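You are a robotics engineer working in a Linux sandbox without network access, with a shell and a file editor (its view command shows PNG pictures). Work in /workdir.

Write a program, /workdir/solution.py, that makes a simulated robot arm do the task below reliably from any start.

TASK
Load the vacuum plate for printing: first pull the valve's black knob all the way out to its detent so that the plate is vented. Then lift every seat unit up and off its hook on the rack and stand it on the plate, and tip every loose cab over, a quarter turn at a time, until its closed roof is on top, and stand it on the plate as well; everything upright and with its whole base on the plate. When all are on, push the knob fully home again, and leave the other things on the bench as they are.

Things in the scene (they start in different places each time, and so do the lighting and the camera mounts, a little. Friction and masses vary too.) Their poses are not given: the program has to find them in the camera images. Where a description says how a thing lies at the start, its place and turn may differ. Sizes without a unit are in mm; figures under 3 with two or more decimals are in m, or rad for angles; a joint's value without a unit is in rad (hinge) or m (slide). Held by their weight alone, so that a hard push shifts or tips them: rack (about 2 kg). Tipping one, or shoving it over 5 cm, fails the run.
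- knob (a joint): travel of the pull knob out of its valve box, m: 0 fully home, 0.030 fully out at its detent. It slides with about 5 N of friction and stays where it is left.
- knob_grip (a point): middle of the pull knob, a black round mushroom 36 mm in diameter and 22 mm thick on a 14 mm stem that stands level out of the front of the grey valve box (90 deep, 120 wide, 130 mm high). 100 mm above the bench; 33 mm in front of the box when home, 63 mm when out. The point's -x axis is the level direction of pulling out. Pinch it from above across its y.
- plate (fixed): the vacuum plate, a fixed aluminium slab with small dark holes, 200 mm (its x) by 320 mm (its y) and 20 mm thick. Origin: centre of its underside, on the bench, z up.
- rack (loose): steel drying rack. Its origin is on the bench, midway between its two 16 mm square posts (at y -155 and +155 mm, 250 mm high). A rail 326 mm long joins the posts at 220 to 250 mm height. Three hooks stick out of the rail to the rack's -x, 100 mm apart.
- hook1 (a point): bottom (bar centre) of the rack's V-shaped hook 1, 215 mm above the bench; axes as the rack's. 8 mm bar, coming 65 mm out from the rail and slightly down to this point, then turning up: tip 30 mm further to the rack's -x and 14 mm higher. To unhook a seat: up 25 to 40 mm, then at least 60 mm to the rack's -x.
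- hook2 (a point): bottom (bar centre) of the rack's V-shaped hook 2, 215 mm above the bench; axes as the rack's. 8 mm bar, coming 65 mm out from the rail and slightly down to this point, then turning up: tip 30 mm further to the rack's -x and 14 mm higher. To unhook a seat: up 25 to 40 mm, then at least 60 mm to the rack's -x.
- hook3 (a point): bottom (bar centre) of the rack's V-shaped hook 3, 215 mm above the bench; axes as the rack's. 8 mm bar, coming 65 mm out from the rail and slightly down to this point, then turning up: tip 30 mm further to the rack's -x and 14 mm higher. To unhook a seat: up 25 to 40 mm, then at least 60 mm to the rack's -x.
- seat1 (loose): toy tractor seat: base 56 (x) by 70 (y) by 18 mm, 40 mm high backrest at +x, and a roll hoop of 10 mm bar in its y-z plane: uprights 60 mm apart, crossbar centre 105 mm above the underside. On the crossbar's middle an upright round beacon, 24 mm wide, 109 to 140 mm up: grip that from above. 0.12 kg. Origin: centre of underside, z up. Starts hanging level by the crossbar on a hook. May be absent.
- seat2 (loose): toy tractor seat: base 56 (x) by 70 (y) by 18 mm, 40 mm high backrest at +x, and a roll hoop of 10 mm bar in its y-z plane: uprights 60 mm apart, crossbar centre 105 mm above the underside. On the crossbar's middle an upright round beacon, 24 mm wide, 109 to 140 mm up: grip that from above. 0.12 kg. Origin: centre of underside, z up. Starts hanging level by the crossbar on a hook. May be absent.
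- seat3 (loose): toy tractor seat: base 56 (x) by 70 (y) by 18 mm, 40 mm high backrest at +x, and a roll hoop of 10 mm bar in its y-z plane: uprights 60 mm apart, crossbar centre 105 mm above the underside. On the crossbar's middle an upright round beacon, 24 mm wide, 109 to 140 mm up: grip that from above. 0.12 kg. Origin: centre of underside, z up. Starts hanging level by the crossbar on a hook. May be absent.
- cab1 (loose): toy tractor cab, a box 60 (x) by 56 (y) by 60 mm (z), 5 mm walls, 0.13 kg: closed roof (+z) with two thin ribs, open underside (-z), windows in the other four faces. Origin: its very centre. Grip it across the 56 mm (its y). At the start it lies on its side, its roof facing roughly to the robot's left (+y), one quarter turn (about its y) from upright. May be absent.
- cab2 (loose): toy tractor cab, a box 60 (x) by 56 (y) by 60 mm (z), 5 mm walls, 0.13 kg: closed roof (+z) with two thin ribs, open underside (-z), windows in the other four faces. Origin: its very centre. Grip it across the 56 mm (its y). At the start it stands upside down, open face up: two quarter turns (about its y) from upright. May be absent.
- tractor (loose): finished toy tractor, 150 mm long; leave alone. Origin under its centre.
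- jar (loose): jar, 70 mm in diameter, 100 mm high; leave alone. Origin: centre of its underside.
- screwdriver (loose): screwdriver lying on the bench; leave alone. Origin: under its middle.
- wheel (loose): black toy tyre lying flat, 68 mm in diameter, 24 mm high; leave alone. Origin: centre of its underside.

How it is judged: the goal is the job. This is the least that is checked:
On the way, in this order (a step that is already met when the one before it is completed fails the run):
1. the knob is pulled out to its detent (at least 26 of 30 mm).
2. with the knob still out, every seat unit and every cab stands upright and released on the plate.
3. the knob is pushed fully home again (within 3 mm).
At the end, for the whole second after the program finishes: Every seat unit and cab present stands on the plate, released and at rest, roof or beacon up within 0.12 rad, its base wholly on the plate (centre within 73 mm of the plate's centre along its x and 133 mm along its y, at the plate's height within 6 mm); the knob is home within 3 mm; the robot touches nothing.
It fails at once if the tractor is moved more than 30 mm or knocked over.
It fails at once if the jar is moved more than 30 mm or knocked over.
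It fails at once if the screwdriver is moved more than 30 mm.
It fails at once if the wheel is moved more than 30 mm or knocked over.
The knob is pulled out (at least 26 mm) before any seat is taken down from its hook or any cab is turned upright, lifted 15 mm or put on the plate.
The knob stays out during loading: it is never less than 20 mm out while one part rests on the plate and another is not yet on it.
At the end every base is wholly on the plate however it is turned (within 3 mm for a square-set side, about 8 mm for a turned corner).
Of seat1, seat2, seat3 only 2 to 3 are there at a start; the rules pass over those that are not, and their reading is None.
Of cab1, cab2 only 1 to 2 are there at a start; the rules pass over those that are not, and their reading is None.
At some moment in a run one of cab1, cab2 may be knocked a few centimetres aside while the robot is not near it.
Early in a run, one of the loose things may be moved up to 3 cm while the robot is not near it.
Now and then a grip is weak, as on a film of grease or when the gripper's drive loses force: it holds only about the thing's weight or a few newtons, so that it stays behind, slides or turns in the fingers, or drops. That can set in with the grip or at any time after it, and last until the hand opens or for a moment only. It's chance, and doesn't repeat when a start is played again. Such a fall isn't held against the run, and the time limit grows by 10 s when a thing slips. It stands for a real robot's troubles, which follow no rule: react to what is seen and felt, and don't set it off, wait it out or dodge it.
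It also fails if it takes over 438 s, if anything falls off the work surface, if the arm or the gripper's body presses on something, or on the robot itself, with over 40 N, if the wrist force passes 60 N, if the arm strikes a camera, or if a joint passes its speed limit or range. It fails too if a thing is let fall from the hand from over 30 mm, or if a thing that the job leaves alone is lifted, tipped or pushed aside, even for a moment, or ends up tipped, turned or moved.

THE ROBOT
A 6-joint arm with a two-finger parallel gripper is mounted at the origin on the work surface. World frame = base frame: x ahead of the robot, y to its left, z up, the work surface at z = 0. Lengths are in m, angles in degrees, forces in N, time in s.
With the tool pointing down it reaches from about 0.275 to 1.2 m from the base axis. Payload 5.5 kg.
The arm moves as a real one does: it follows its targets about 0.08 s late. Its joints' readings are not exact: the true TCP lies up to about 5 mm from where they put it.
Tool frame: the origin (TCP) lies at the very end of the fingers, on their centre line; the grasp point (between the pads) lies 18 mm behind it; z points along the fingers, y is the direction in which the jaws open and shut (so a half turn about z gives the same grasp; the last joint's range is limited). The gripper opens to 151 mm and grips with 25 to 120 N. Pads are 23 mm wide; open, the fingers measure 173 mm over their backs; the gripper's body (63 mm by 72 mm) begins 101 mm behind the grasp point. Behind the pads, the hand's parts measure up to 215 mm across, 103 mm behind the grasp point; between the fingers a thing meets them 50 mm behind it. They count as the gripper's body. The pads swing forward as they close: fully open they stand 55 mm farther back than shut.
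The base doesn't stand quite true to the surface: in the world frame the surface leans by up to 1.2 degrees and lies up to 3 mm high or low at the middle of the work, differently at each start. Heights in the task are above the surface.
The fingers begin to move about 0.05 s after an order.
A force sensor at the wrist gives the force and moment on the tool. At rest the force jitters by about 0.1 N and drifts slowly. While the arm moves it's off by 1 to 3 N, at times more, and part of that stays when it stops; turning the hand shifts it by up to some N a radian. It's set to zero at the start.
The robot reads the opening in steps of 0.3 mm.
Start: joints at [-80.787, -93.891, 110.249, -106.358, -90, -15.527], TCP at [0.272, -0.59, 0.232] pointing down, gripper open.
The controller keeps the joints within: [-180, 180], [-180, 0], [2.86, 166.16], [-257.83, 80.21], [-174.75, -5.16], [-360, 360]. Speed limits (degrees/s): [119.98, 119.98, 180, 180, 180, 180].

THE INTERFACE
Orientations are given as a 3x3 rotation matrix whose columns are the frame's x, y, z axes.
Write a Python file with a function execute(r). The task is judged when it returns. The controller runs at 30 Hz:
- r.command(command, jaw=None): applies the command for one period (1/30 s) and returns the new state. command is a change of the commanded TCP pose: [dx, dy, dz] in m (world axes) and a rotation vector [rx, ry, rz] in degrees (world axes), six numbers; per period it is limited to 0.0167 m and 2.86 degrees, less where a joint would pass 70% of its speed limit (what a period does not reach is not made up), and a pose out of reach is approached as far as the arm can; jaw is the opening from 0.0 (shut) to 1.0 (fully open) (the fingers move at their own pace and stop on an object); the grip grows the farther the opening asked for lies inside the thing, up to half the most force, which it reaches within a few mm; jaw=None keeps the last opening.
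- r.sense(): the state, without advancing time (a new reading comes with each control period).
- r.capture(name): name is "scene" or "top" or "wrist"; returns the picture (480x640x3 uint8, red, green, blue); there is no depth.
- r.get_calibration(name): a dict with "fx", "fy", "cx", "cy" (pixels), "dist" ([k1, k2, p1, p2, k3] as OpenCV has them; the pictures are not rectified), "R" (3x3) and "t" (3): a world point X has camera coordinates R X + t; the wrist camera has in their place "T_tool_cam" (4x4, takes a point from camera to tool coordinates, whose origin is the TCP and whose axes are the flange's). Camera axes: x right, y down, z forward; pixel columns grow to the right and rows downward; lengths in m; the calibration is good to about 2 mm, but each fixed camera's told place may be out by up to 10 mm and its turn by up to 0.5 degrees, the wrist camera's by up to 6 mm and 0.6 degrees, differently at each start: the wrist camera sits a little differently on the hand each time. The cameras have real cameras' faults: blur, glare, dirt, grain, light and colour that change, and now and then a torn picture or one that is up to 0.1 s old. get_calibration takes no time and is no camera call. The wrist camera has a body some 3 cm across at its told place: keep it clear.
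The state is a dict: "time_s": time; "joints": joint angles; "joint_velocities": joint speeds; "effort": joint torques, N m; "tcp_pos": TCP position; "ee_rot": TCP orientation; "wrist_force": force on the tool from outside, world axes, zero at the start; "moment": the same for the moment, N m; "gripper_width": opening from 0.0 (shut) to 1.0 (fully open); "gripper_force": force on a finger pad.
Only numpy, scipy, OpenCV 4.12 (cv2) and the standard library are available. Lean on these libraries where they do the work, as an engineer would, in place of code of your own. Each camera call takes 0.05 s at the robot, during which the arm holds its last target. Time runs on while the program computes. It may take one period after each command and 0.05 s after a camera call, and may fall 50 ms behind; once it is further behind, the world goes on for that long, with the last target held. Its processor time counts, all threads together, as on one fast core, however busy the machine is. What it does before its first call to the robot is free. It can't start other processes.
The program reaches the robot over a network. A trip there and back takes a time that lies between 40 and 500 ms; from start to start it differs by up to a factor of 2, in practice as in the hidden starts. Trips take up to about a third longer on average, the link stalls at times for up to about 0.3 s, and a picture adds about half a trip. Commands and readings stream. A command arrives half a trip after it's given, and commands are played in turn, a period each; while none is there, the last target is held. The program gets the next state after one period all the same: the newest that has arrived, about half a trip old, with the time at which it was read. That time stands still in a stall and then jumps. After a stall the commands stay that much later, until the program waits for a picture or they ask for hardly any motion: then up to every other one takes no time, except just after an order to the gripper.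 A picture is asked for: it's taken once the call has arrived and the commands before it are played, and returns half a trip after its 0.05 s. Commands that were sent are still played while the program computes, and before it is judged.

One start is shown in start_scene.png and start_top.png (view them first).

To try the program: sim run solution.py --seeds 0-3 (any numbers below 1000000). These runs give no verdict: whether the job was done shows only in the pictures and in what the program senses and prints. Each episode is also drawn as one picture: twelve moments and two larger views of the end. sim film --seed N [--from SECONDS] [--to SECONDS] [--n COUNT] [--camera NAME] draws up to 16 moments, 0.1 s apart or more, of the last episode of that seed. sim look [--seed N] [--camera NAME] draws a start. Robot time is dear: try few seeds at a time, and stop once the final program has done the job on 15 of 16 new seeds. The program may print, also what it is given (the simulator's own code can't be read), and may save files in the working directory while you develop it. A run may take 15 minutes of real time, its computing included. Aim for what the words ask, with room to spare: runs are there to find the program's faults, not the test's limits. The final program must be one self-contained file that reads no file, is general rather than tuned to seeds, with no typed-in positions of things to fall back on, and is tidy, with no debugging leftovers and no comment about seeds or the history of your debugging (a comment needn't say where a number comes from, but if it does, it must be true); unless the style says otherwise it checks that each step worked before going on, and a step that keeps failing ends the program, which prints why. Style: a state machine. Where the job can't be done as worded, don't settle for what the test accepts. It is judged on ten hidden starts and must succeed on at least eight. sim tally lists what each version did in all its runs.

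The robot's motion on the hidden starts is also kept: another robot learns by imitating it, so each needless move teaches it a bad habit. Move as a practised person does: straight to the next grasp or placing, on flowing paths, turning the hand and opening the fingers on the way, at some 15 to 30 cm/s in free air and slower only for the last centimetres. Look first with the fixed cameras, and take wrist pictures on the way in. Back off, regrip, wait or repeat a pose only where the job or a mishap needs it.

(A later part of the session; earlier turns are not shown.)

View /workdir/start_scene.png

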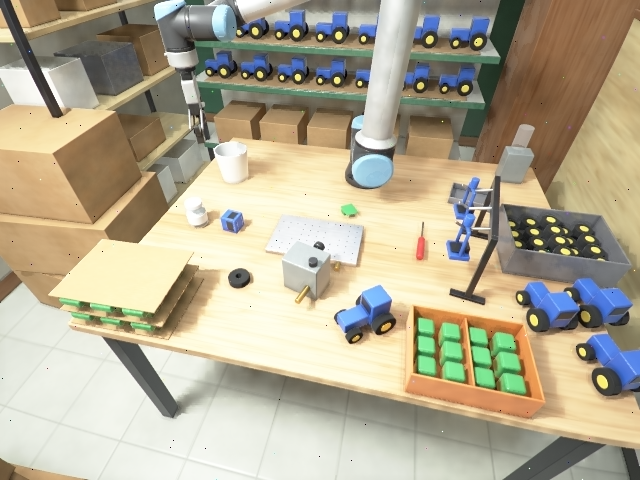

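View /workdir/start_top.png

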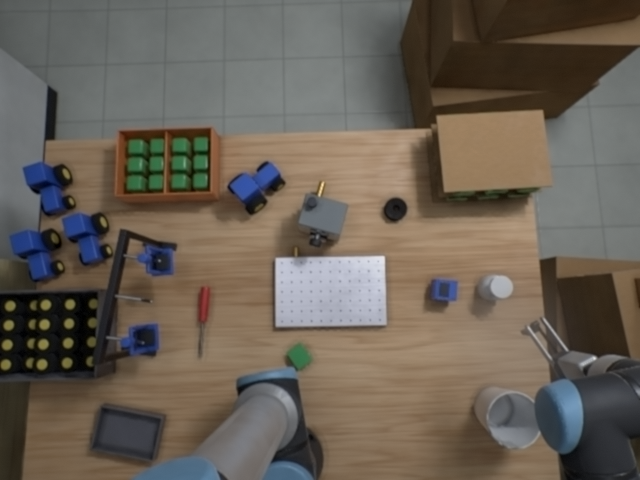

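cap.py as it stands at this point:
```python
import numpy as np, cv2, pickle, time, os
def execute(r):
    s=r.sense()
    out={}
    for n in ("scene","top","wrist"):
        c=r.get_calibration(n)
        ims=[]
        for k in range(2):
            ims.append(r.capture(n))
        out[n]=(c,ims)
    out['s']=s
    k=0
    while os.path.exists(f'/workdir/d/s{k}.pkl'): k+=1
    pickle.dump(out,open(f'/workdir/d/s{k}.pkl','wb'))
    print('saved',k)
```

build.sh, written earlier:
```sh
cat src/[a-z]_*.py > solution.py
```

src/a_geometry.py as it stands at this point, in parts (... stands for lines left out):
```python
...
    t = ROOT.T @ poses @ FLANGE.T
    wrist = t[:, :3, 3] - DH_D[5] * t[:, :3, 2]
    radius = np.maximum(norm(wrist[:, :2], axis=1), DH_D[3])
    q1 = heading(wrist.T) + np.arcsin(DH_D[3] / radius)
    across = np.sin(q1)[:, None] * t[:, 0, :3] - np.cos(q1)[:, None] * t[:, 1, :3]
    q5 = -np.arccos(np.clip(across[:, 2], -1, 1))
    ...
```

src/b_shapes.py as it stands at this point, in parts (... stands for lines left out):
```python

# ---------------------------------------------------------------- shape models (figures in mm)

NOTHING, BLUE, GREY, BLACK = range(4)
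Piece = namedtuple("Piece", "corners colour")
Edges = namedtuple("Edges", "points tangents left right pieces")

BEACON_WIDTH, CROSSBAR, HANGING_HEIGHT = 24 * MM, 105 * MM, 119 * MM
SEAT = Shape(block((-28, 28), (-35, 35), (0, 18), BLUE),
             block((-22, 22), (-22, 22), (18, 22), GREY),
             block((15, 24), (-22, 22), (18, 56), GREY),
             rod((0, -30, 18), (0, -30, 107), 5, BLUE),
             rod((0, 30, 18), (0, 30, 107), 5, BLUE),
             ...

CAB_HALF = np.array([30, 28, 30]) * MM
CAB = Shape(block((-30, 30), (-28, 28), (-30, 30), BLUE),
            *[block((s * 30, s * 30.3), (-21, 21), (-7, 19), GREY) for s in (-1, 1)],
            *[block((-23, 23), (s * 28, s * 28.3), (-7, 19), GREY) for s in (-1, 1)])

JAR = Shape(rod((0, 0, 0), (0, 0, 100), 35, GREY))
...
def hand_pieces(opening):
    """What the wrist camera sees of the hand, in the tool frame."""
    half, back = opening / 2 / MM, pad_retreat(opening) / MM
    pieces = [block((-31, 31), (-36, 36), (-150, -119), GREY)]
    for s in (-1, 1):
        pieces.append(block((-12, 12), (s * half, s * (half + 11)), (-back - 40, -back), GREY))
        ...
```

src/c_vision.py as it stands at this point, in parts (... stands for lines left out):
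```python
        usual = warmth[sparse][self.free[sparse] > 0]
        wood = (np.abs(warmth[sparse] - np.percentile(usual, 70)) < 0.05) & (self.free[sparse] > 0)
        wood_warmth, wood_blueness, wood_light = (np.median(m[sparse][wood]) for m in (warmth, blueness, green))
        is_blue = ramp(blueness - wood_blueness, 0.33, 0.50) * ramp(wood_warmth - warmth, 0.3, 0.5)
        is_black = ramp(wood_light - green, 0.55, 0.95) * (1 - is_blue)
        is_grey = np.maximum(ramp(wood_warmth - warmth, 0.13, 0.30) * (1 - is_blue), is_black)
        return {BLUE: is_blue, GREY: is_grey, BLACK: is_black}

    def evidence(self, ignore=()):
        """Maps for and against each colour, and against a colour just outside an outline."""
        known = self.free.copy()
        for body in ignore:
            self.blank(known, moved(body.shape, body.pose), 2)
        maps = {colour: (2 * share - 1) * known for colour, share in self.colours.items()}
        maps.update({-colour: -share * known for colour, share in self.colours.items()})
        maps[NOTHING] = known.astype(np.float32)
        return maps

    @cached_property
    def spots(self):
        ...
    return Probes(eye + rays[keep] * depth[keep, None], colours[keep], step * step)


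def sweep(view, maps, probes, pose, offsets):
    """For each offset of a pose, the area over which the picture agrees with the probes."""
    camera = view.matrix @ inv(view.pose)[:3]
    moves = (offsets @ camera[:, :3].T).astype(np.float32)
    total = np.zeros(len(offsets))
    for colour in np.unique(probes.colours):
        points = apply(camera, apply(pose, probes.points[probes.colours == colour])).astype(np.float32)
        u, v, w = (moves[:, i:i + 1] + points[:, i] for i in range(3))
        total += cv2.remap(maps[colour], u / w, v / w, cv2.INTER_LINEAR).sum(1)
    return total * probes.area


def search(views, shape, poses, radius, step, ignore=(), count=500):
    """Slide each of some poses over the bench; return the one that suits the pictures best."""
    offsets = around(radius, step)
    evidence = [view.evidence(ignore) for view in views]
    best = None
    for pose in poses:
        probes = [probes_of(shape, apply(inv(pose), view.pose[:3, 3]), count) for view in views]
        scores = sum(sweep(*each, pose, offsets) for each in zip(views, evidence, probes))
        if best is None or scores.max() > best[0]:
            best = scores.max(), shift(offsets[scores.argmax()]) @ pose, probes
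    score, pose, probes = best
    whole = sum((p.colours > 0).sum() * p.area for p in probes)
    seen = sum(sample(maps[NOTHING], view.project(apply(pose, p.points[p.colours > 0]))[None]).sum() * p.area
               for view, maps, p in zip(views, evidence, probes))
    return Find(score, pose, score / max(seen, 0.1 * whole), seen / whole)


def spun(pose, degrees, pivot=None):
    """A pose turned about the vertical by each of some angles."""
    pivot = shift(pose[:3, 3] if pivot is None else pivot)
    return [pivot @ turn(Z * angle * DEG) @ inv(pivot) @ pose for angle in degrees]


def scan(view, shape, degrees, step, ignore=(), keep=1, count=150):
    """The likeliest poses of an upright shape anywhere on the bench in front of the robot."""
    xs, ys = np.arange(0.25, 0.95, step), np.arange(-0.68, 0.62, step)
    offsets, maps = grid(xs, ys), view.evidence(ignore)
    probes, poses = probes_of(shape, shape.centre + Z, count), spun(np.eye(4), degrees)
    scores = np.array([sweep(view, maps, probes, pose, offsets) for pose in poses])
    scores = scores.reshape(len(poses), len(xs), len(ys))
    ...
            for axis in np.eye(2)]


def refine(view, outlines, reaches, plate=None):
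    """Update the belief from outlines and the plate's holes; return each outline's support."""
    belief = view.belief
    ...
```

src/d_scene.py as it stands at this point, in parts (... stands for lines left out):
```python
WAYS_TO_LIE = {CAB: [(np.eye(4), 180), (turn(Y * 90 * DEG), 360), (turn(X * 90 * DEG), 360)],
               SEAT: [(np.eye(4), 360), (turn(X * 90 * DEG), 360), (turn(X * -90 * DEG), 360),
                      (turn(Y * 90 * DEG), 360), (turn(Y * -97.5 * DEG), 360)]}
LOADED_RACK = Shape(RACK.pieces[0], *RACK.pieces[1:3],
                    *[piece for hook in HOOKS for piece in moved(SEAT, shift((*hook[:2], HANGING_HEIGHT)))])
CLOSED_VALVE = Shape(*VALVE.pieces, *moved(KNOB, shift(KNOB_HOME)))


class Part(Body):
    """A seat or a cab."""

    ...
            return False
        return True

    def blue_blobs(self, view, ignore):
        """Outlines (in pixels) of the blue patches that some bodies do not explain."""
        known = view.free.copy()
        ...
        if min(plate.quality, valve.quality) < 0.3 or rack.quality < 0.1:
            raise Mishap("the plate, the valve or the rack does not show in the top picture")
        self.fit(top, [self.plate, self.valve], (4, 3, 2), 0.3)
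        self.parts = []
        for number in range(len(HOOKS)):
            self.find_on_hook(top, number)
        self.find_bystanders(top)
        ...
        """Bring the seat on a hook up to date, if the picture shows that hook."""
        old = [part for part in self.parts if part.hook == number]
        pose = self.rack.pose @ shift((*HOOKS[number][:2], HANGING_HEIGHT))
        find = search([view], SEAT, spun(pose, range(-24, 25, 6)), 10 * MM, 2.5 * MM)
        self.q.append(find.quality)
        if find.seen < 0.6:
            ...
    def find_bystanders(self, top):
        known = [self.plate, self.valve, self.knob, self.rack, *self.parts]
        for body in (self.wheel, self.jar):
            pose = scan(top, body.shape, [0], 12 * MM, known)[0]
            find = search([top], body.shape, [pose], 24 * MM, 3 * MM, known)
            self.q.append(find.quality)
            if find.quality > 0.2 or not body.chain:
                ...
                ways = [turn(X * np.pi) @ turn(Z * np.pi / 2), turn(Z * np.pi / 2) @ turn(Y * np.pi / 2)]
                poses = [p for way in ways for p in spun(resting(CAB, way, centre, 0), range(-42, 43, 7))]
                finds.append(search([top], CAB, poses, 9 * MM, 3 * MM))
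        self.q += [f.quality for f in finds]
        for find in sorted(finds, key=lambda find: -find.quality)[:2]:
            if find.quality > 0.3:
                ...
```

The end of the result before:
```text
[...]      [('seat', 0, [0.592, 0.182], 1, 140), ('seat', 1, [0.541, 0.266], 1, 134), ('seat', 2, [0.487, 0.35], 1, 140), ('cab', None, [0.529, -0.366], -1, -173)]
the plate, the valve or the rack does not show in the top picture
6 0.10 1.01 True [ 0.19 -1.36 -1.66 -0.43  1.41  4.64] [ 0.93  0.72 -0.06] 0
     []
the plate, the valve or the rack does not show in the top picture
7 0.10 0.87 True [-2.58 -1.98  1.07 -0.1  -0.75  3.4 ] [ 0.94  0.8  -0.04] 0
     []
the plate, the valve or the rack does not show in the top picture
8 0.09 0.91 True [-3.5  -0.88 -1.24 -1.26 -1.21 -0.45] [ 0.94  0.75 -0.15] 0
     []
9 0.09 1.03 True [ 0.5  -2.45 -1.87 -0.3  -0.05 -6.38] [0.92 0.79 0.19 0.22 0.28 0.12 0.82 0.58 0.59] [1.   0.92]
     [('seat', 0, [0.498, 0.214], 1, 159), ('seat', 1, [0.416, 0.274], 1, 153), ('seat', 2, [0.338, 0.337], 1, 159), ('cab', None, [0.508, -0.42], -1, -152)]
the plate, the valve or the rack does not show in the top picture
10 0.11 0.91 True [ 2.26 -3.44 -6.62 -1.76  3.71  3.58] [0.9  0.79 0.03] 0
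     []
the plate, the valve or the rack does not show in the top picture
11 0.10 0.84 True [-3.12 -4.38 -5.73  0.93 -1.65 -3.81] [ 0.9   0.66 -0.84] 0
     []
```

```bash
cd /workdir; sed -i 's/q1 = heading(wrist.T) + np.arcsin/q1 = heading(wrist.T) + np.pi - np.arcsin/' src/a_geometry.py; sh build.sh; python3 t1.py 0 12 | head -1
```

View /workdir/d/z.png

View /workdir/d/z3.png

View /workdir/d/z2.png

```text
ik 1.3322676295501878e-15 1.0
```

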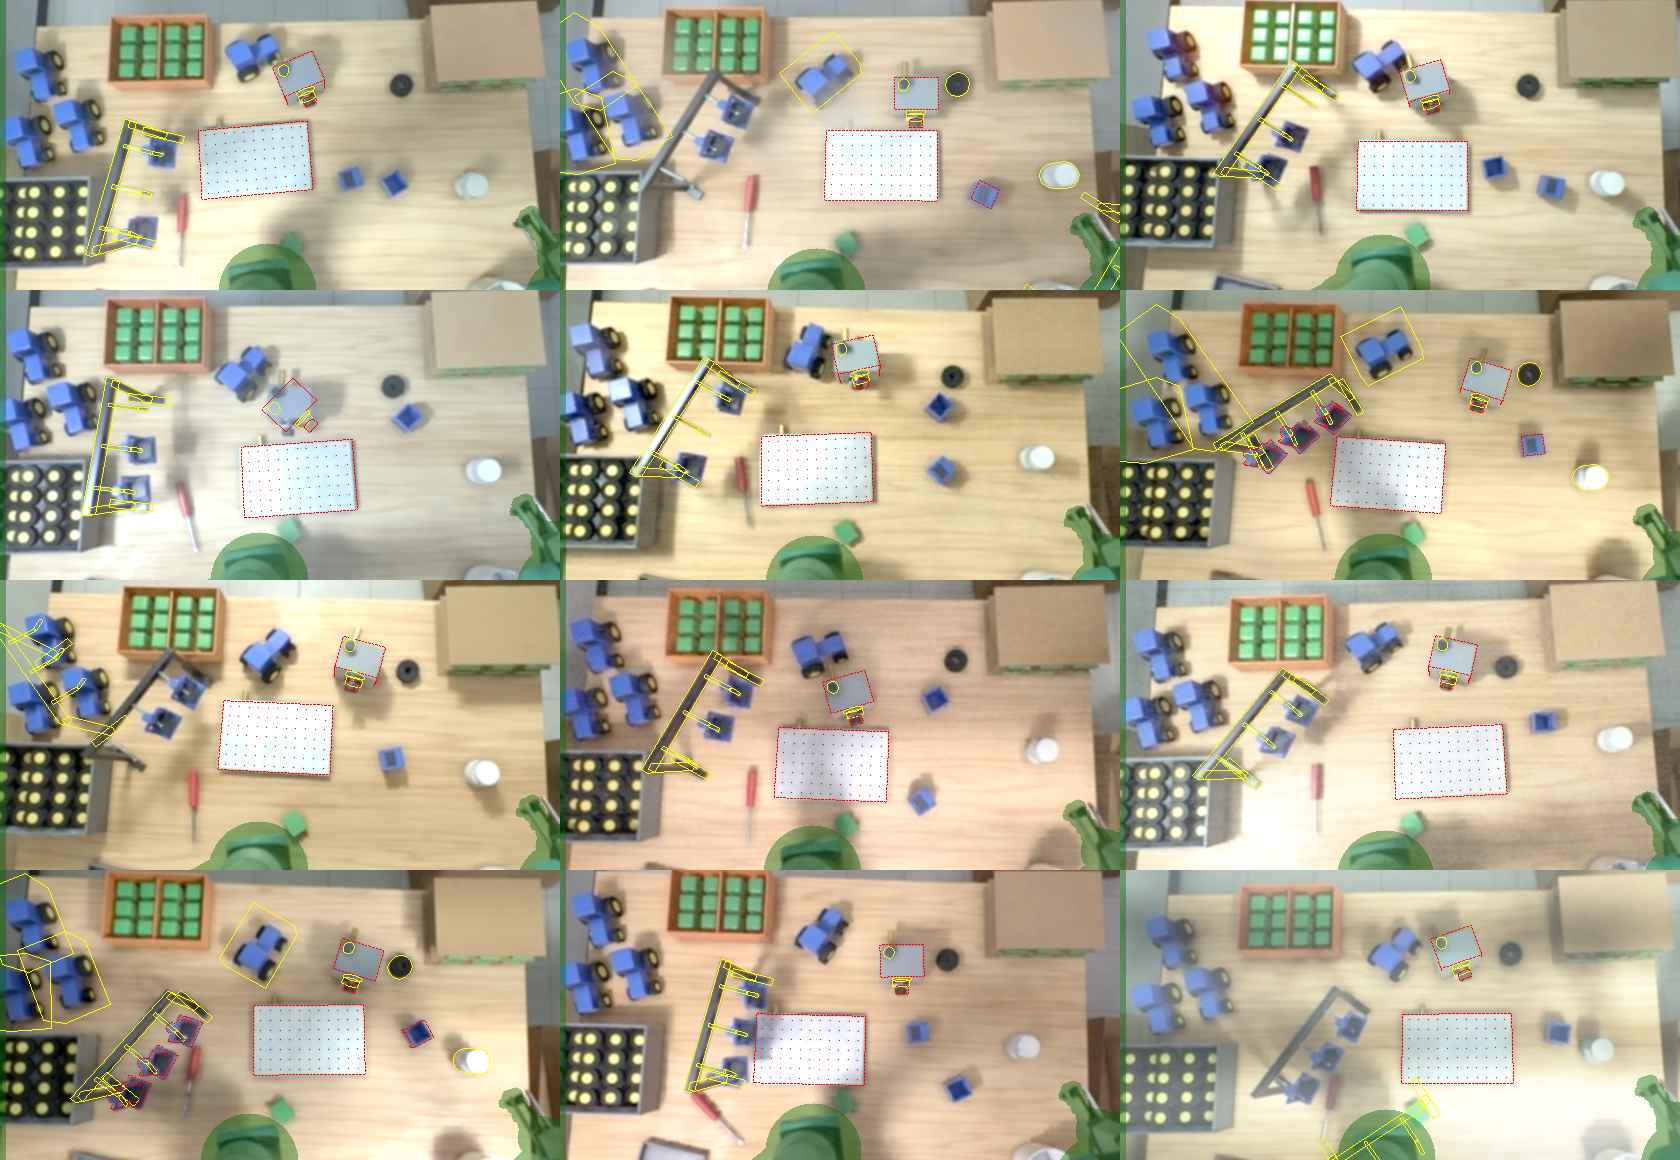

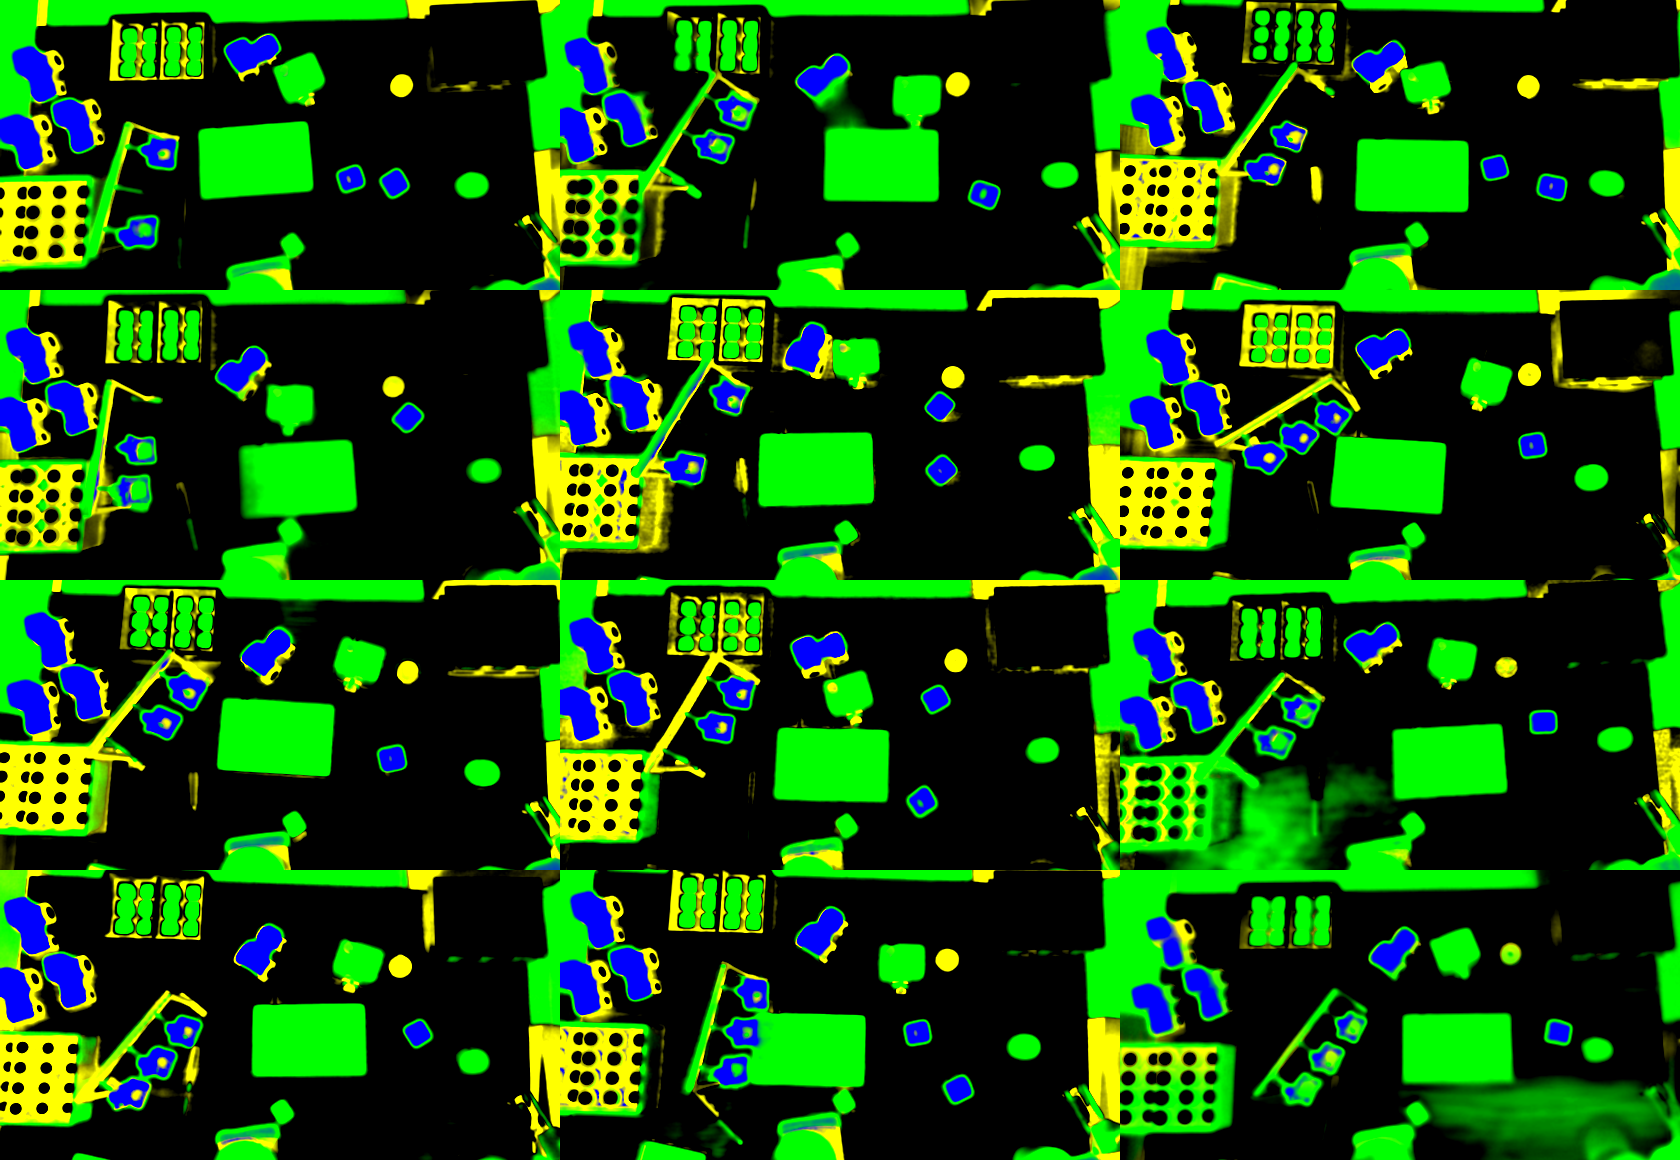

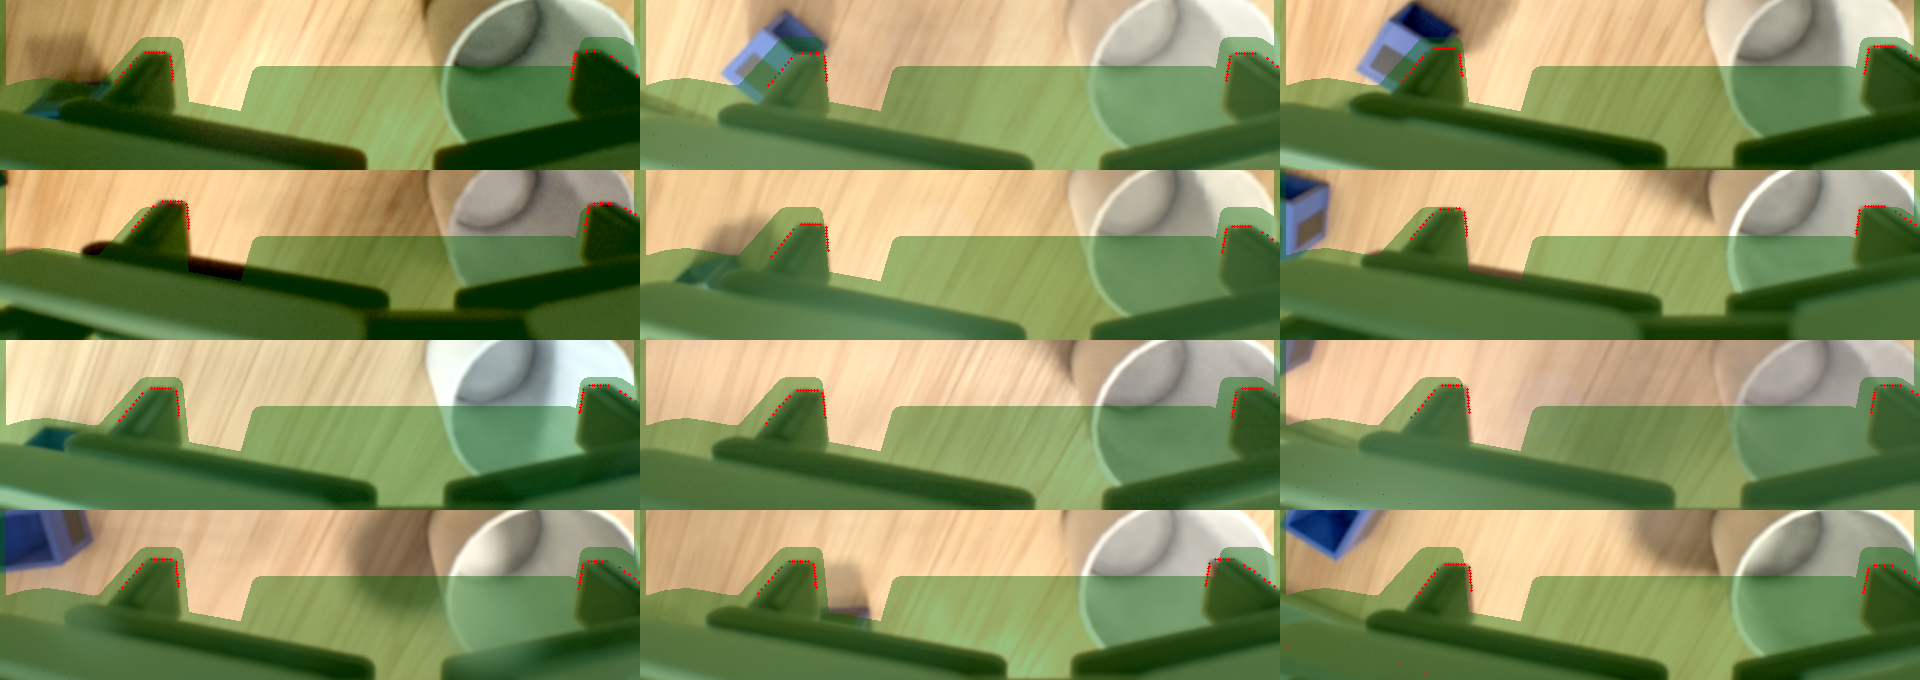

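```bash
cd /workdir; python3 - <<'E'
import re
def sub(f,a,b):
    s=open(f).read();assert a in s,a;open(f,'w').write(s.replace(a,b))
def between(f,a,b,new):
    s=open(f).read();i=s.index(a);j=s.index(b,i);open(f,'w').write(s[:i]+new+s[j:])
sub('src/b_shapes.py',"block((-31, 31), (-36, 36), (-150, -119), GREY)","block((-20, 20), (-38, 38), (-165, -137), GREY)")
V='src/c_vision.py'
between(V,"        is_blue = ramp","    def evidence","""        is_blue = ramp(blueness - wood_blueness, 0.28, 0.46) * ramp(wood_warmth - warmth, 0.3, 0.5)
        not_wood = np.maximum(ramp(wood_warmth - warmth, 0.13, 0.30), ramp(wood_light - green, 0.7, 1.1))
        return {BLUE: is_blue, GREY: not_wood * (1 - is_blue),
                BLACK: ramp(wood_light - green, 0.3, 0.7) * not_wood * (1 - is_blue)}

""")
between(V,"        maps = {colour: (2","        return maps","""        blue, grey, black = (self.colours[colour] for colour in (BLUE, GREY, BLACK))
        maps = {BLUE: 2 * blue - 1, GREY: 2 * grey - 1, BLACK: grey + black - 1, NOTHING: np.ones_like(blue),
                -BLUE: -blue, -GREY: -grey - blue, -BLACK: -grey - blue}
        maps[PANEL] = maps[GREY] if self.wrist else 2 * (grey + blue) - 1
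        return {colour: values * known for colour, values in maps.items()}""")
sub(V,"        return maps\n","\n")
sub('src/b_shapes.py',"NOTHING, BLUE, GREY, BLACK = range(4)","NOTHING, BLUE, GREY, BLACK, PANEL = range(5)  # a PANEL is a grey patch on a blue part")
s=open('src/b_shapes.py').read()
s=s.replace("(18, 22), GREY","(18, 22), PANEL").replace("(18, 56), GREY","(18, 56), PANEL").replace("(-7, 19), GREY","(-7, 19), PANEL");open('src/b_shapes.py','w').write(s)
between(V,"def sweep(","def spun",'''def sweep(view, maps, probes, pose, offsets):
    """For each offset of a pose, the area over which the picture agrees with sets of probes.

    All sets but the first stand for things that may be absent: they never count against a pose.
    """
    camera = view.matrix @ inv(view.pose)[:3]
    moves = (offsets @ camera[:, :3].T).astype(np.float32)
    totals = np.zeros((len(probes), len(offsets)))
    for total, (points, colours, area) in zip(totals, probes):
        points = apply(camera, apply(pose, points)).astype(np.float32)
        for colour in np.unique(colours):
            u, v, w = (moves[:, i:i + 1] + points[colours == colour, i] for i in range(3))
            total += cv2.remap(maps[colour], u / w, v / w, cv2.INTER_LINEAR).sum(1) * area
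    return totals[0] + totals[1:].clip(0).sum(0)


def search(views, shapes, poses, radius, step, ignore=(), count=500):
    """Slide each of some poses over the bench; return the one that suits the pictures best."""
    offsets = around(radius, step)
    evidence = [view.evidence(ignore) for view in views]
    eyes = [view.pose[:3, 3] for view in views]
    best = None
    for pose in poses:
        probes = [[probes_of(shape, apply(inv(pose), eye), count) for shape in shapes] for eye in eyes]
        scores = sum(sweep(*each, pose, offsets) for each in zip(views, evidence, probes))
        if best is None or scores.max() > best[0]:
            best = scores.max(), shift(offsets[scores.argmax()]) @ pose, probes
    score, pose, probes = best
    whole = seen = 0
    for view, maps, sets in zip(views, evidence, probes):
        for points, colours, area in sets:
            whole += (colours > 0).sum() * area
            seen += sample(maps[NOTHING], view.project(apply(pose, points))[None])[0, colours > 0].sum() * area
    return Find(score, pose, score / max(seen, 0.3 * whole), seen / whole)


''')
sub(V,"def scan(view, shape, degrees","def scan(view, shapes, degrees")
sub(V,"probes, poses = probes_of(shape, shape.centre + Z, count), spun","probes, poses = [probes_of(shape, shape.centre + Z, count) for shape in shapes], spun")
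sub(V,"of an upright shape","of upright shapes")
between(V,"def refine(","    usable =",'''def steer(view, body, pose, prior):
    """Move the belief's mean so that a body appears where a search has found it."""
    points = np.array(list(product(*zip(body.shape.low, body.shape.high))))
    pixels = view.project(apply(pose, points))
    matches = [(body.chain, points, np.tile(axis, (8, 1)), pixels, 3.0) for axis in np.eye(2)]
    view.belief.correct(view, matches, (view.belief.mean, prior[1]), np.inf)


def refine(view, outlines, reaches, prior, plate=None):
    """Update the belief from outlines and the plate's holes; return each outline's support."""
    belief = view.belief
''')
D='src/d_scene.py'
between(D,"LOADED_RACK =","class Part",'''LOADED_RACK = [Shape(*RACK.pieces[:3])] + [Shape(*moved(SEAT, shift((*hook[:2], HANGING_HEIGHT)))) for hook in HOOKS]


def valve_shape(travel):
    return Shape(*VALVE.pieces, *moved(KNOB, shift(KNOB_HOME - X * travel)))


''')
between(D,"    def fit(","    def blue_blobs",'''    def fit(self, view, bodies, found=None, reaches=(6, 4, 3, 2), least=0.5):
        """Fit bodies to a picture's edges, the first from where it was found; tell if all fit."""
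        prior = self.belief.mean, self.belief.cov
        if found is not None:
            steer(view, bodies[0], found, prior)
        others = [body for body in self.bodies if body.chain]
        outlines = [outline_of(view, body, others) for body in bodies]
        self.support = support = refine(view, outlines, reaches, prior, self.plate if view.wrist else None)
        if min(support, default=1) < least:
            self.belief.mean, self.belief.cov = prior
            return False
        return True

''')
between(D,"        def best(","        self.parts = []\n        for number",'''        def best(shapes, views, poses, ignore=(), count=500):
            finds = [search(views, shapes, spun(pose, (-6, 0, 6)), 18 * MM, 6 * MM, ignore, count) for pose in poses]
            pose = max(finds, key=lambda find: find.score).pose
            return search([top], shapes, spun(pose, (-4, -2, 0, 2, 4)), 9 * MM, 3 * MM, ignore, count)

        plate = best([PLATE], [top], scan(top, [PLATE], range(-30, 31, 15), 20 * MM))
        self.plate.rest_at(plate.pose, (20, 20, 0))
        self.fit(top, [self.plate], reaches=(4, 3, 2))
        found = search([side], [PLATE], [self.plate.pose], 48 * MM, 4 * MM).pose
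        views = [top, side] if self.fit(side, [self.plate], found, (4, 3, 2)) else [top]
        shapes = [valve_shape(0.0)]
        rough = scan(top, shapes, (-20, 20), 15 * MM, [self.plate], 3)
        poses = [pose for each in rough for pose in spun(placed(np.eye(4), each[:3, 3]), range(-54, 55, 18))]
        valve = best(shapes, views, poses, [self.plate], 300)
        self.valve.rest_at(valve.pose, (20, 20, 0))
        self.fittings.chain = self.valve.chain
        self.set_knob(0.0)
        self.fit(top, [self.valve], reaches=(3, 2, 2))
        rough = scan(top, LOADED_RACK, range(-10, 121, 10), 15 * MM, [self.valve], 4, 70)
        rack = best(LOADED_RACK, views, rough, [self.valve], 400)
        self.rack.rest_at(rack.pose)
        self.q = [len(views),plate.quality, valve.quality, rack.quality]
        if min(plate.quality, valve.quality) < 0.25 or rack.quality < 0.1:
            raise Mishap("the plate, the valve or the rack does not show in the top picture")
''')
sub(D,"search([view], SEAT,","search([view], [SEAT],")
sub(D,"scan(top, body.shape,","scan(top, [body.shape],")
sub(D,"search([top], body.shape,","search([top], [body.shape],")
between(D,"                ways = [","        self.q += [f.q",'''                finds.append(self.guess_cab(top, centre))
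''')
s=open(D).read()+'''
    @staticmethod
    def guess_cab(top, centre):
        """A cab that lies on its side shows a window, which is less blue than its frame."""
        way = turn(Z * np.pi / 2) @ turn(Y * np.pi / 2)
        poses = spun(resting(CAB, way, centre, 0), range(-42, 43, 7))
        find = search([top], [CAB], poses, 9 * MM, 3 * MM, count=300)
        middle, frame = (sample(top.image, top.project(apply(find.pose, points))[None])[0].mean(0) for points in (
            np.array(list(product([-30], (-8, 0, 8), (0, 6, 12)))) * MM,
            np.array(list(product([-30], (-12, 0, 12), (-19, -15)))) * MM))
        print('      cab',(middle[2]/middle[1])/(frame[2]/frame[1]),middle[2]/frame[2])
        if middle[2] / middle[1] > 0.93 * frame[2] / frame[1]:
            return find._replace(pose=find.pose @ turn(Y * np.pi / 2))
        return find
'''
open(D,'w').write(s)
E
sh build.sh; python3 t1.py 0 12
```

```bash
cd /workdir; cat > cap.py <<'E'
import pickle, os, hashlib
def execute(r):
    out={'s':r.sense()}
    for n in ("scene","top","wrist"): out[n]=(r.get_calibration(n),[r.capture(n)])
    pickle.dump(out,open('/workdir/d/new_%s.pkl'%hashlib.md5(out['top'][0]['t'].tobytes()).hexdigest()[:6],'wb'))
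E
sim run cap.py --seeds 12-35 | tail -1; k=12; for f in $(ls -tr d/new_*); do mv $f d/s$k.pkl; k=$((k+1)); done; python3 t1.py 12 36
```

```text
ik 1.3322676295501878e-15 1.0
      cab 1.0823553 0.8614197
      cab 0.7761182 0.50441813
0 0.15 1.65 True [ 2.49 -3.21 -2.62 -0.16  2.48  2.47] [ 2.    0.94  0.56  0.25  0.75 -0.98  0.68  0.7   0.7   0.77  0.83] [0.85]
     [('seat', 0, [0.532, 0.304], 1, -176), ('seat', 2, [0.333, 0.353], 1, 172), ('cab', None, [0.458, -0.195], 0, -159), ('cab', None, [0.443, -0.319], -1, -152)]
      cab 0.74576956 0.62308544
1 0.08 0.86 True [-2.19 -3.41 -2.24  1.06 -1.21 -0.26] [ 1.    0.94  0.82  0.25  0.64  0.64 -0.76  0.73  0.72  0.81] [0.8]
     [('seat', 0, [0.637, 0.246], 1, 174), ('seat', 1, [0.548, 0.299], 1, 168), ('cab', None, [0.419, -0.415], 0, 152)]
      cab 0.84646344 0.54148495
      cab 0.96691465 0.9016962
2 0.10 1.06 True [-1.19 -1.56 -0.68 -1.24  1.08  4.11] [ 2.    0.94  0.66  0.24 -1.    0.47  0.67  0.67  0.72  0.82  0.86] [0.99]
     [('seat', 1, [0.539, 0.29], 1, 162), ('seat', 2, [0.455, 0.348], 1, 144), ('cab', None, [0.476, -0.257], -1, -166), ('cab', None, [0.425, -0.424], 0, 166)]
      cab 1.1084507 0.85426784
3 0.08 1.08 True [-2.57  3.62 -3.97 -3.2  -1.21 -4.29] [ 2.    0.87  0.77  0.12  0.51  0.45 -1.    0.47  0.65  0.75] [0.83]
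     [('seat', 0, [0.502, 0.336], 1, -164), ('seat', 1, [0.401, 0.345], 1, -176), ('cab', None, [0.592, -0.38], -1, 138)]
the plate, the valve or the rack does not show in the top picture
4 0.08 0.93 True [-2.22 -4.46 -4.87  0.48 -0.88 -5.45] [ 2.    0.61  0.53 -0.21] [0.91]
     []
      cab 0.830292 0.5269117
5 0.08 1.13 True [-1.22  1.19 -6.99 -2.56  0.99  4.87] [2.   0.75 0.67 0.32 0.79 0.75 0.75 0.74 0.77 0.78] [0.7]
     [('seat', 0, [0.591, 0.181], 1, 148), ('seat', 1, [0.535, 0.264], 1, 136), ('seat', 2, [0.482, 0.35], 1, 142), ('cab', None, [0.529, -0.371], 0, 180)]
      cab 0.7621502 0.4647327
6 0.08 1.08 True [ 0.19 -1.36 -1.66 -0.43  1.41  4.64] [ 2.    0.66  0.59  0.33  0.75  0.73 -0.78  0.52  0.76  0.84] [0.95]
     [('seat', 0, [0.62, 0.251], 1, 146), ('seat', 1, [0.532, 0.31], 1, 152), ('cab', None, [0.461, -0.302], 0, -173)]
      cab 0.7669699 0.5609289
      cab 0.98254126 0.99079806
7 0.08 1.38 True [-2.58 -1.98  1.07 -0.1  -0.75  3.4 ] [ 2.    0.94  0.81  0.3   0.77  0.73 -0.82  0.72  0.62  0.83  0.79] [0.88]
     [('seat', 0, [0.63, 0.245], 1, 174), ('seat', 1, [0.539, 0.295], 1, 174), ('cab', None, [0.346, -0.249], 0, -152), ('cab', None, [0.639, -0.286], -1, -152)]
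      cab 1.2655293 0.62987626
8 0.11 1.23 True [-3.5  -0.88 -1.24 -1.26 -1.22 -0.44] [ 2.    0.94  0.77  0.23  0.48  0.46 -0.6   0.22  0.7   0.73] [0.89]
     [('seat', 0, [0.603, 0.252], 1, 152), ('seat', 1, [0.526, 0.314], 1, 140), ('cab', None, [0.567, -0.414], -1, 173)]
      cab 1.2044677 0.91979307
9 0.11 1.64 True [ 0.5  -2.45 -1.87 -0.3  -0.05 -6.39] [2.   0.94 0.34 0.42 0.77 0.78 0.67 0.75 0.58 0.63] [0.03]
     [('seat', 0, [0.498, 0.218], 1, 166), ('seat', 1, [0.417, 0.277], 1, 154), ('seat', 2, [0.338, 0.339], 1, 166), ('cab', None, [0.51, -0.418], -1, 138)]
      cab 1.3291181 0.75370914
      cab 0.7999073 0.5197593
10 0.11 1.42 True [ 2.26 -3.44 -6.62 -1.76  3.71  3.58] [2.   0.72 0.41 0.35 0.79 0.76 0.75 0.77 0.77 0.81 0.85] [0.03]
     [('seat', 0, [0.571, 0.208], 1, -174), ('seat', 1, [0.468, 0.229], 1, -174), ('seat', 2, [0.368, 0.255], 1, -174), ('cab', None, [0.481, -0.234], 0, -166), ('cab', None, [0.323, -0.355], -1, -152)]
      cab 1.038684 0.8661116
11 0.13 1.73 True [-3.12 -4.38 -5.73  0.94 -1.65 -3.81] [2.   0.9  0.72 0.19 0.41 0.39 0.18 0.48 0.44 0.48] [0.82]
     [('seat', 0, [0.509, 0.13], 1, 156), ('seat', 1, [0.428, 0.188], 1, 144), ('seat', 2, [0.349, 0.247], 1, 144), ('cab', None, [0.498, -0.449], -1, 166)]
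```

```text
24 run
ik 1.3322676295501878e-15 1.0
the plate, the valve or the rack does not show in the top picture
12 0.14 1.52 True [-4.19 -1.09 -1.21  1.7  -3.32 -0.92] [2.   0.88 0.7  0.09] [0.81]
     []
      cab 0.7693522 0.51922697
13 0.11 1.58 True [ 4.01 -1.06  0.6  -0.04  2.76 -0.05] [2.   0.95 0.72 0.44 0.83 0.86 0.86 0.56 0.63 0.8 ] [0.8]
     [('seat', 0, [0.542, 0.212], 1, 164), ('seat', 1, [0.457, 0.268], 1, 164), ('seat', 2, [0.374, 0.327], 1, 158), ('cab', None, [0.333, -0.356], 0, 166)]
      cab 0.94739556 0.88516194
14 0.07 0.96 True [-2.35 -3.29 -2.97 -0.22  0.5   1.14] [ 2.    0.92  0.77  0.38  0.76  0.79 -0.67  0.28  0.62  0.65] [0.83]
     [('seat', 0, [0.612, 0.273], 1, 166), ('seat', 1, [0.525, 0.326], 1, 166), ('cab', None, [0.585, -0.315], -1, 180)]
      cab 0.95190835 0.8499644
      cab 1.3281779 0.76052415
15 0.08 0.97 True [-0.52 -0.25  0.65 -2.04  0.63 -1.17] [2.   0.94 0.73 0.5  0.82 0.77 0.82 0.66 0.68 0.84 0.75] [0.9]
     [('seat', 0, [0.597, 0.235], 1, 180), ('seat', 1, [0.495, 0.245], 1, 180), ('seat', 2, [0.393, 0.258], 1, 180), ('cab', None, [0.505, -0.259], -1, 138), ('cab', None, [0.624, -0.266], -1, -173)]
      cab 0.81189615 0.65981233
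16 0.10 1.18 True [-0.28 -4.17 -1.02  1.73 -0.9  -3.4 ] [ 2.    0.91  0.66  0.38  0.82 -0.99  0.73  0.69  0.74  0.69] [0.92]
     [('seat', 0, [0.543, 0.313], 1, -178), ('seat', 2, [0.341, 0.353], 1, -178), ('cab', None, [0.353, -0.428], 0, 166)]
      cab 0.7322318 0.62090826
      cab 1.2689258 0.6883193
17 0.09 0.95 True [-0.49  1.6   2.17 -1.5  -0.66 -5.62] [ 1.    0.92  0.79  0.27 -1.    0.65  0.69  0.49  0.72  0.68  0.85] [0.88]
     [('seat', 1, [0.531, 0.299], 1, 152), ('seat', 2, [0.443, 0.355], 1, 158), ('cab', None, [0.572, -0.279], -1, 173), ('cab', None, [0.293, -0.352], 0, 138)]
      cab 0.9880257 1.1769508
      cab 0.8035723 0.54069585
18 0.10 1.07 True [-1.96 -4.57 -0.05  1.73 -0.97 -4.62] [ 2.    0.91  0.72  0.19 -0.99  0.82  0.82  0.61  0.64  0.84  0.88] [0.77]
     [('seat', 1, [0.573, 0.23], 1, 150), ('seat', 2, [0.506, 0.304], 1, 156), ('cab', None, [0.464, -0.435], 0, 152), ('cab', None, [0.436, -0.309], -1, 138)]
      cab 0.7950886 0.57500494
      cab 0.8966189 1.1055238
19 0.08 1.39 True [ 1.63 -2.19 -3.47 -1.48  1.28 -5.89] [ 2.    0.9   0.77  0.34  0.79  0.76 -0.98  0.27  0.65  0.83  0.77] [0.98]
     [('seat', 0, [0.606, 0.289], 1, -168), ('seat', 1, [0.502, 0.299], 1, -168), ('cab', None, [0.39, -0.312], 0, -138), ('cab', None, [0.504, -0.275], 0, 166)]
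      cab 1.3889478 0.76228684
20 0.10 1.31 True [-1.03 -1.3  -0.86 -0.48 -0.36  1.65] [2.   0.93 0.42 0.53 0.83 0.85 0.86 0.79 0.63 0.74] [0.07]
     [('seat', 0, [0.615, 0.232], 1, 180), ('seat', 1, [0.515, 0.263], 1, 180), ('seat', 2, [0.417, 0.294], 1, 180), ('cab', None, [0.483, -0.465], -1, 159)]
      cab 0.8093702 0.51777047
21 0.11 1.59 True [-1.53  0.67 -0.91 -1.54 -0.65 -0.46] [2.   0.94 0.72 0.44 0.71 0.67 0.65 0.59 0.75 0.8 ] [0.65]
     [('seat', 0, [0.512, 0.19], 1, 152), ('seat', 1, [0.433, 0.255], 1, 146), ('seat', 2, [0.357, 0.321], 1, 152), ('cab', None, [0.386, -0.274], 0, 166)]
      cab 0.7860047 0.5075253
      cab 1.2047695 0.8331438
22 0.07 1.01 True [-2.17 -2.2  -5.39 -1.26  1.12  4.56] [2.   0.91 0.83 0.42 0.75 0.69 0.78 0.45 0.68 0.8  0.74] [0.86]
     [('seat', 0, [0.583, 0.302], 1, -172), ('seat', 1, [0.482, 0.321], 1, -166), ('seat', 2, [0.381, 0.344], 1, -178), ('cab', None, [0.478, -0.367], 0, 173), ('cab', None, [0.62, -0.345], -1, 138)]
      cab 1.3388131 0.87706137
      cab 0.78768796 0.5001351
23 0.09 1.26 True [-1.35 -2.64  1.64  2.75 -2.31 -5.49] [2.   0.8  0.45 0.45 0.82 0.84 0.81 0.26 0.6  0.75 0.87] [0.03]
     [('seat', 0, [0.623, 0.251], 1, 152), ('seat', 1, [0.538, 0.307], 1, 158), ('seat', 2, [0.455, 0.365], 1, 152), ('cab', None, [0.444, -0.394], 0, 152), ('cab', None, [0.341, -0.42], -1, -166)]
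      cab 1.7446398 0.5789152
24 0.09 1.04 True [ 3.25  4.18 -3.51 -3.84  2.57  0.11] [ 2.    0.34  0.47  0.26  0.54 -0.89  0.49  0.71  0.69  0.86] [0.03]
     [('seat', 0, [0.481, 0.134], 1, 144), ('seat', 2, [0.359, 0.298], 1, 132), ('cab', None, [0.427, -0.4], -1, 145)]
      cab 0.8125458 0.60109407
      cab 1.3574682 0.78640556
25 0.09 1.19 True [ 0.23 -5.21 -3.07  1.58  0.03 -4.87] [2.   0.95 0.83 0.35 0.72 0.72 0.71 0.61 0.64 0.74 0.6 ] [0.87]
     [('seat', 0, [0.605, 0.167], 1, 142), ('seat', 1, [0.558, 0.255], 1, 136), ('seat', 2, [0.511, 0.341], 1, 136), ('cab', None, [0.346, -0.328], 0, 180), ('cab', None, [0.472, -0.412], -1, 180)]
      cab 1.0107348 0.82606095
      cab 0.8085753 0.56492937
26 0.08 1.02 True [-0.09 -2.87 -9.1   1.69  0.68  0.73] [2.   0.94 0.73 0.5  0.73 0.65 0.77 0.29 0.46 0.63 0.58] [0.88]
     [('seat', 0, [0.625, 0.22], 1, 174), ('seat', 1, [0.527, 0.254], 1, 174), ('seat', 2, [0.429, 0.287], 1, 168), ('cab', None, [0.387, -0.398], -1, -138), ('cab', None, [0.469, -0.463], 0, 152)]
the plate, the valve or the rack does not show in the top picture
27 0.08 0.90 True [-4.83  0.07 -4.66 -2.05 -1.22  0.9 ] [ 2.    0.59  0.54 -0.1 ] [0.84]
     []
      cab 1.0087621 1.0040597
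28 0.07 1.08 True [ 0.9   2.21 -4.38 -4.17  1.74 -1.72] [ 2.    0.93  0.74  0.25  0.82 -1.    0.82  0.44  0.62  0.77] [0.95]
     [('seat', 0, [0.592, 0.379], 1, -162), ('seat', 2, [0.385, 0.377], 1, -162), ('cab', None, [0.397, -0.249], -1, -138)]
      cab 1.3170476 0.6084894
      cab 0.79764044 0.52132213
29 0.10 1.13 True [-1.59 -4.61 -1.21  0.37  1.33  7.58] [ 2.    0.92  0.73  0.25 -0.95  0.49  0.61  0.64  0.78  0.78  0.84] [0.85]
     [('seat', 1, [0.504, 0.231], 1, 172), ('seat', 2, [0.419, 0.284], 1, 160), ('cab', None, [0.431, -0.421], 0, 173), ('cab', None, [0.355, -0.231], -1, 159)]
      cab 0.80705124 0.58866507
30 0.10 1.39 True [-1.15 -3.05 -6.55 -0.67  1.67  1.92] [ 2.    0.76  0.44  0.38  0.81 -1.    0.86  0.73  0.73  0.8 ] [0.05]
     [('seat', 0, [0.601, 0.218], 1, 162), ('seat', 2, [0.425, 0.316], 1, 168), ('cab', None, [0.504, -0.382], 0, -152)]
      cab 1.1989737 0.6881461
      cab 0.838266 0.5611773
31 0.11 1.21 True [-5.38  0.95 -1.28 -1.11 -2.48  3.08] [2.   0.65 0.64 0.34 0.78 0.75 0.79 0.79 0.69 0.73 0.82] [0.94]
     [('seat', 0, [0.592, 0.231], 1, 174), ('seat', 1, [0.506, 0.284], 1, 168), ('seat', 2, [0.416, 0.336], 1, 168), ('cab', None, [0.561, -0.463], 0, 173), ('cab', None, [0.404, -0.438], -1, -152)]
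      cab 0.83961576 1.304705
      cab 0.777105 0.6130475
      cab 1.0426147 0.7432573
only 0 seats and 2 cabs show
32 0.09 1.28 True [-0.25 -0.95 -0.51 -0.99 -0.06 -5.8 ] [ 2.    0.86  0.7   0.11  0.08 -0.81  0.1   0.48  0.55 -0.03  0.69  0.74] [0.71]
     [('cab', None, [0.604, -0.288], -1, -166), ('cab', None, [0.43, -0.248], 0, -173)]
      cab 1.2028084 0.85817856
33 0.11 1.31 True [-1.02  3.99 -2.48 -3.91 -0.33 -3.14] [ 2.    0.46  0.42  0.21 -0.96  0.77  0.85  0.69  0.8   0.72] [0.07]
     [('seat', 1, [0.473, 0.377], 1, -170), ('seat', 2, [0.371, 0.383], 1, -170), ('cab', None, [0.465, -0.422], -1, -152)]
      cab 1.3373317 0.9200137
      cab 0.7815604 0.49888116
34 0.09 1.26 True [ 0.44 -4.52 -3.03 -1.21  2.17 -0.1 ] [2.   0.92 0.46 0.43 0.81 0.84 0.86 0.28 0.6  0.78 0.78] [0.08]
     [('seat', 0, [0.621, 0.261], 1, 162), ('seat', 1, [0.532, 0.313], 1, 162), ('seat', 2, [0.445, 0.363], 1, 162), ('cab', None, [0.433, -0.357], 0, -173), ('cab', None, [0.278, -0.339], -1, -152)]
      cab 0.7849675 0.52184856
35 0.08 1.01 True [-2.05 -3.3  -7.88 -0.88  0.83  4.83] [2.   0.87 0.82 0.43 0.79 0.78 0.84 0.82 0.54 0.84] [0.94]
     [('seat', 0, [0.612, 0.295], 1, 174), ('seat', 1, [0.509, 0.315], 1, 180), ('seat', 2, [0.409, 0.339], 1, 174), ('cab', None, [0.435, -0.319], 0, 173)]
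```

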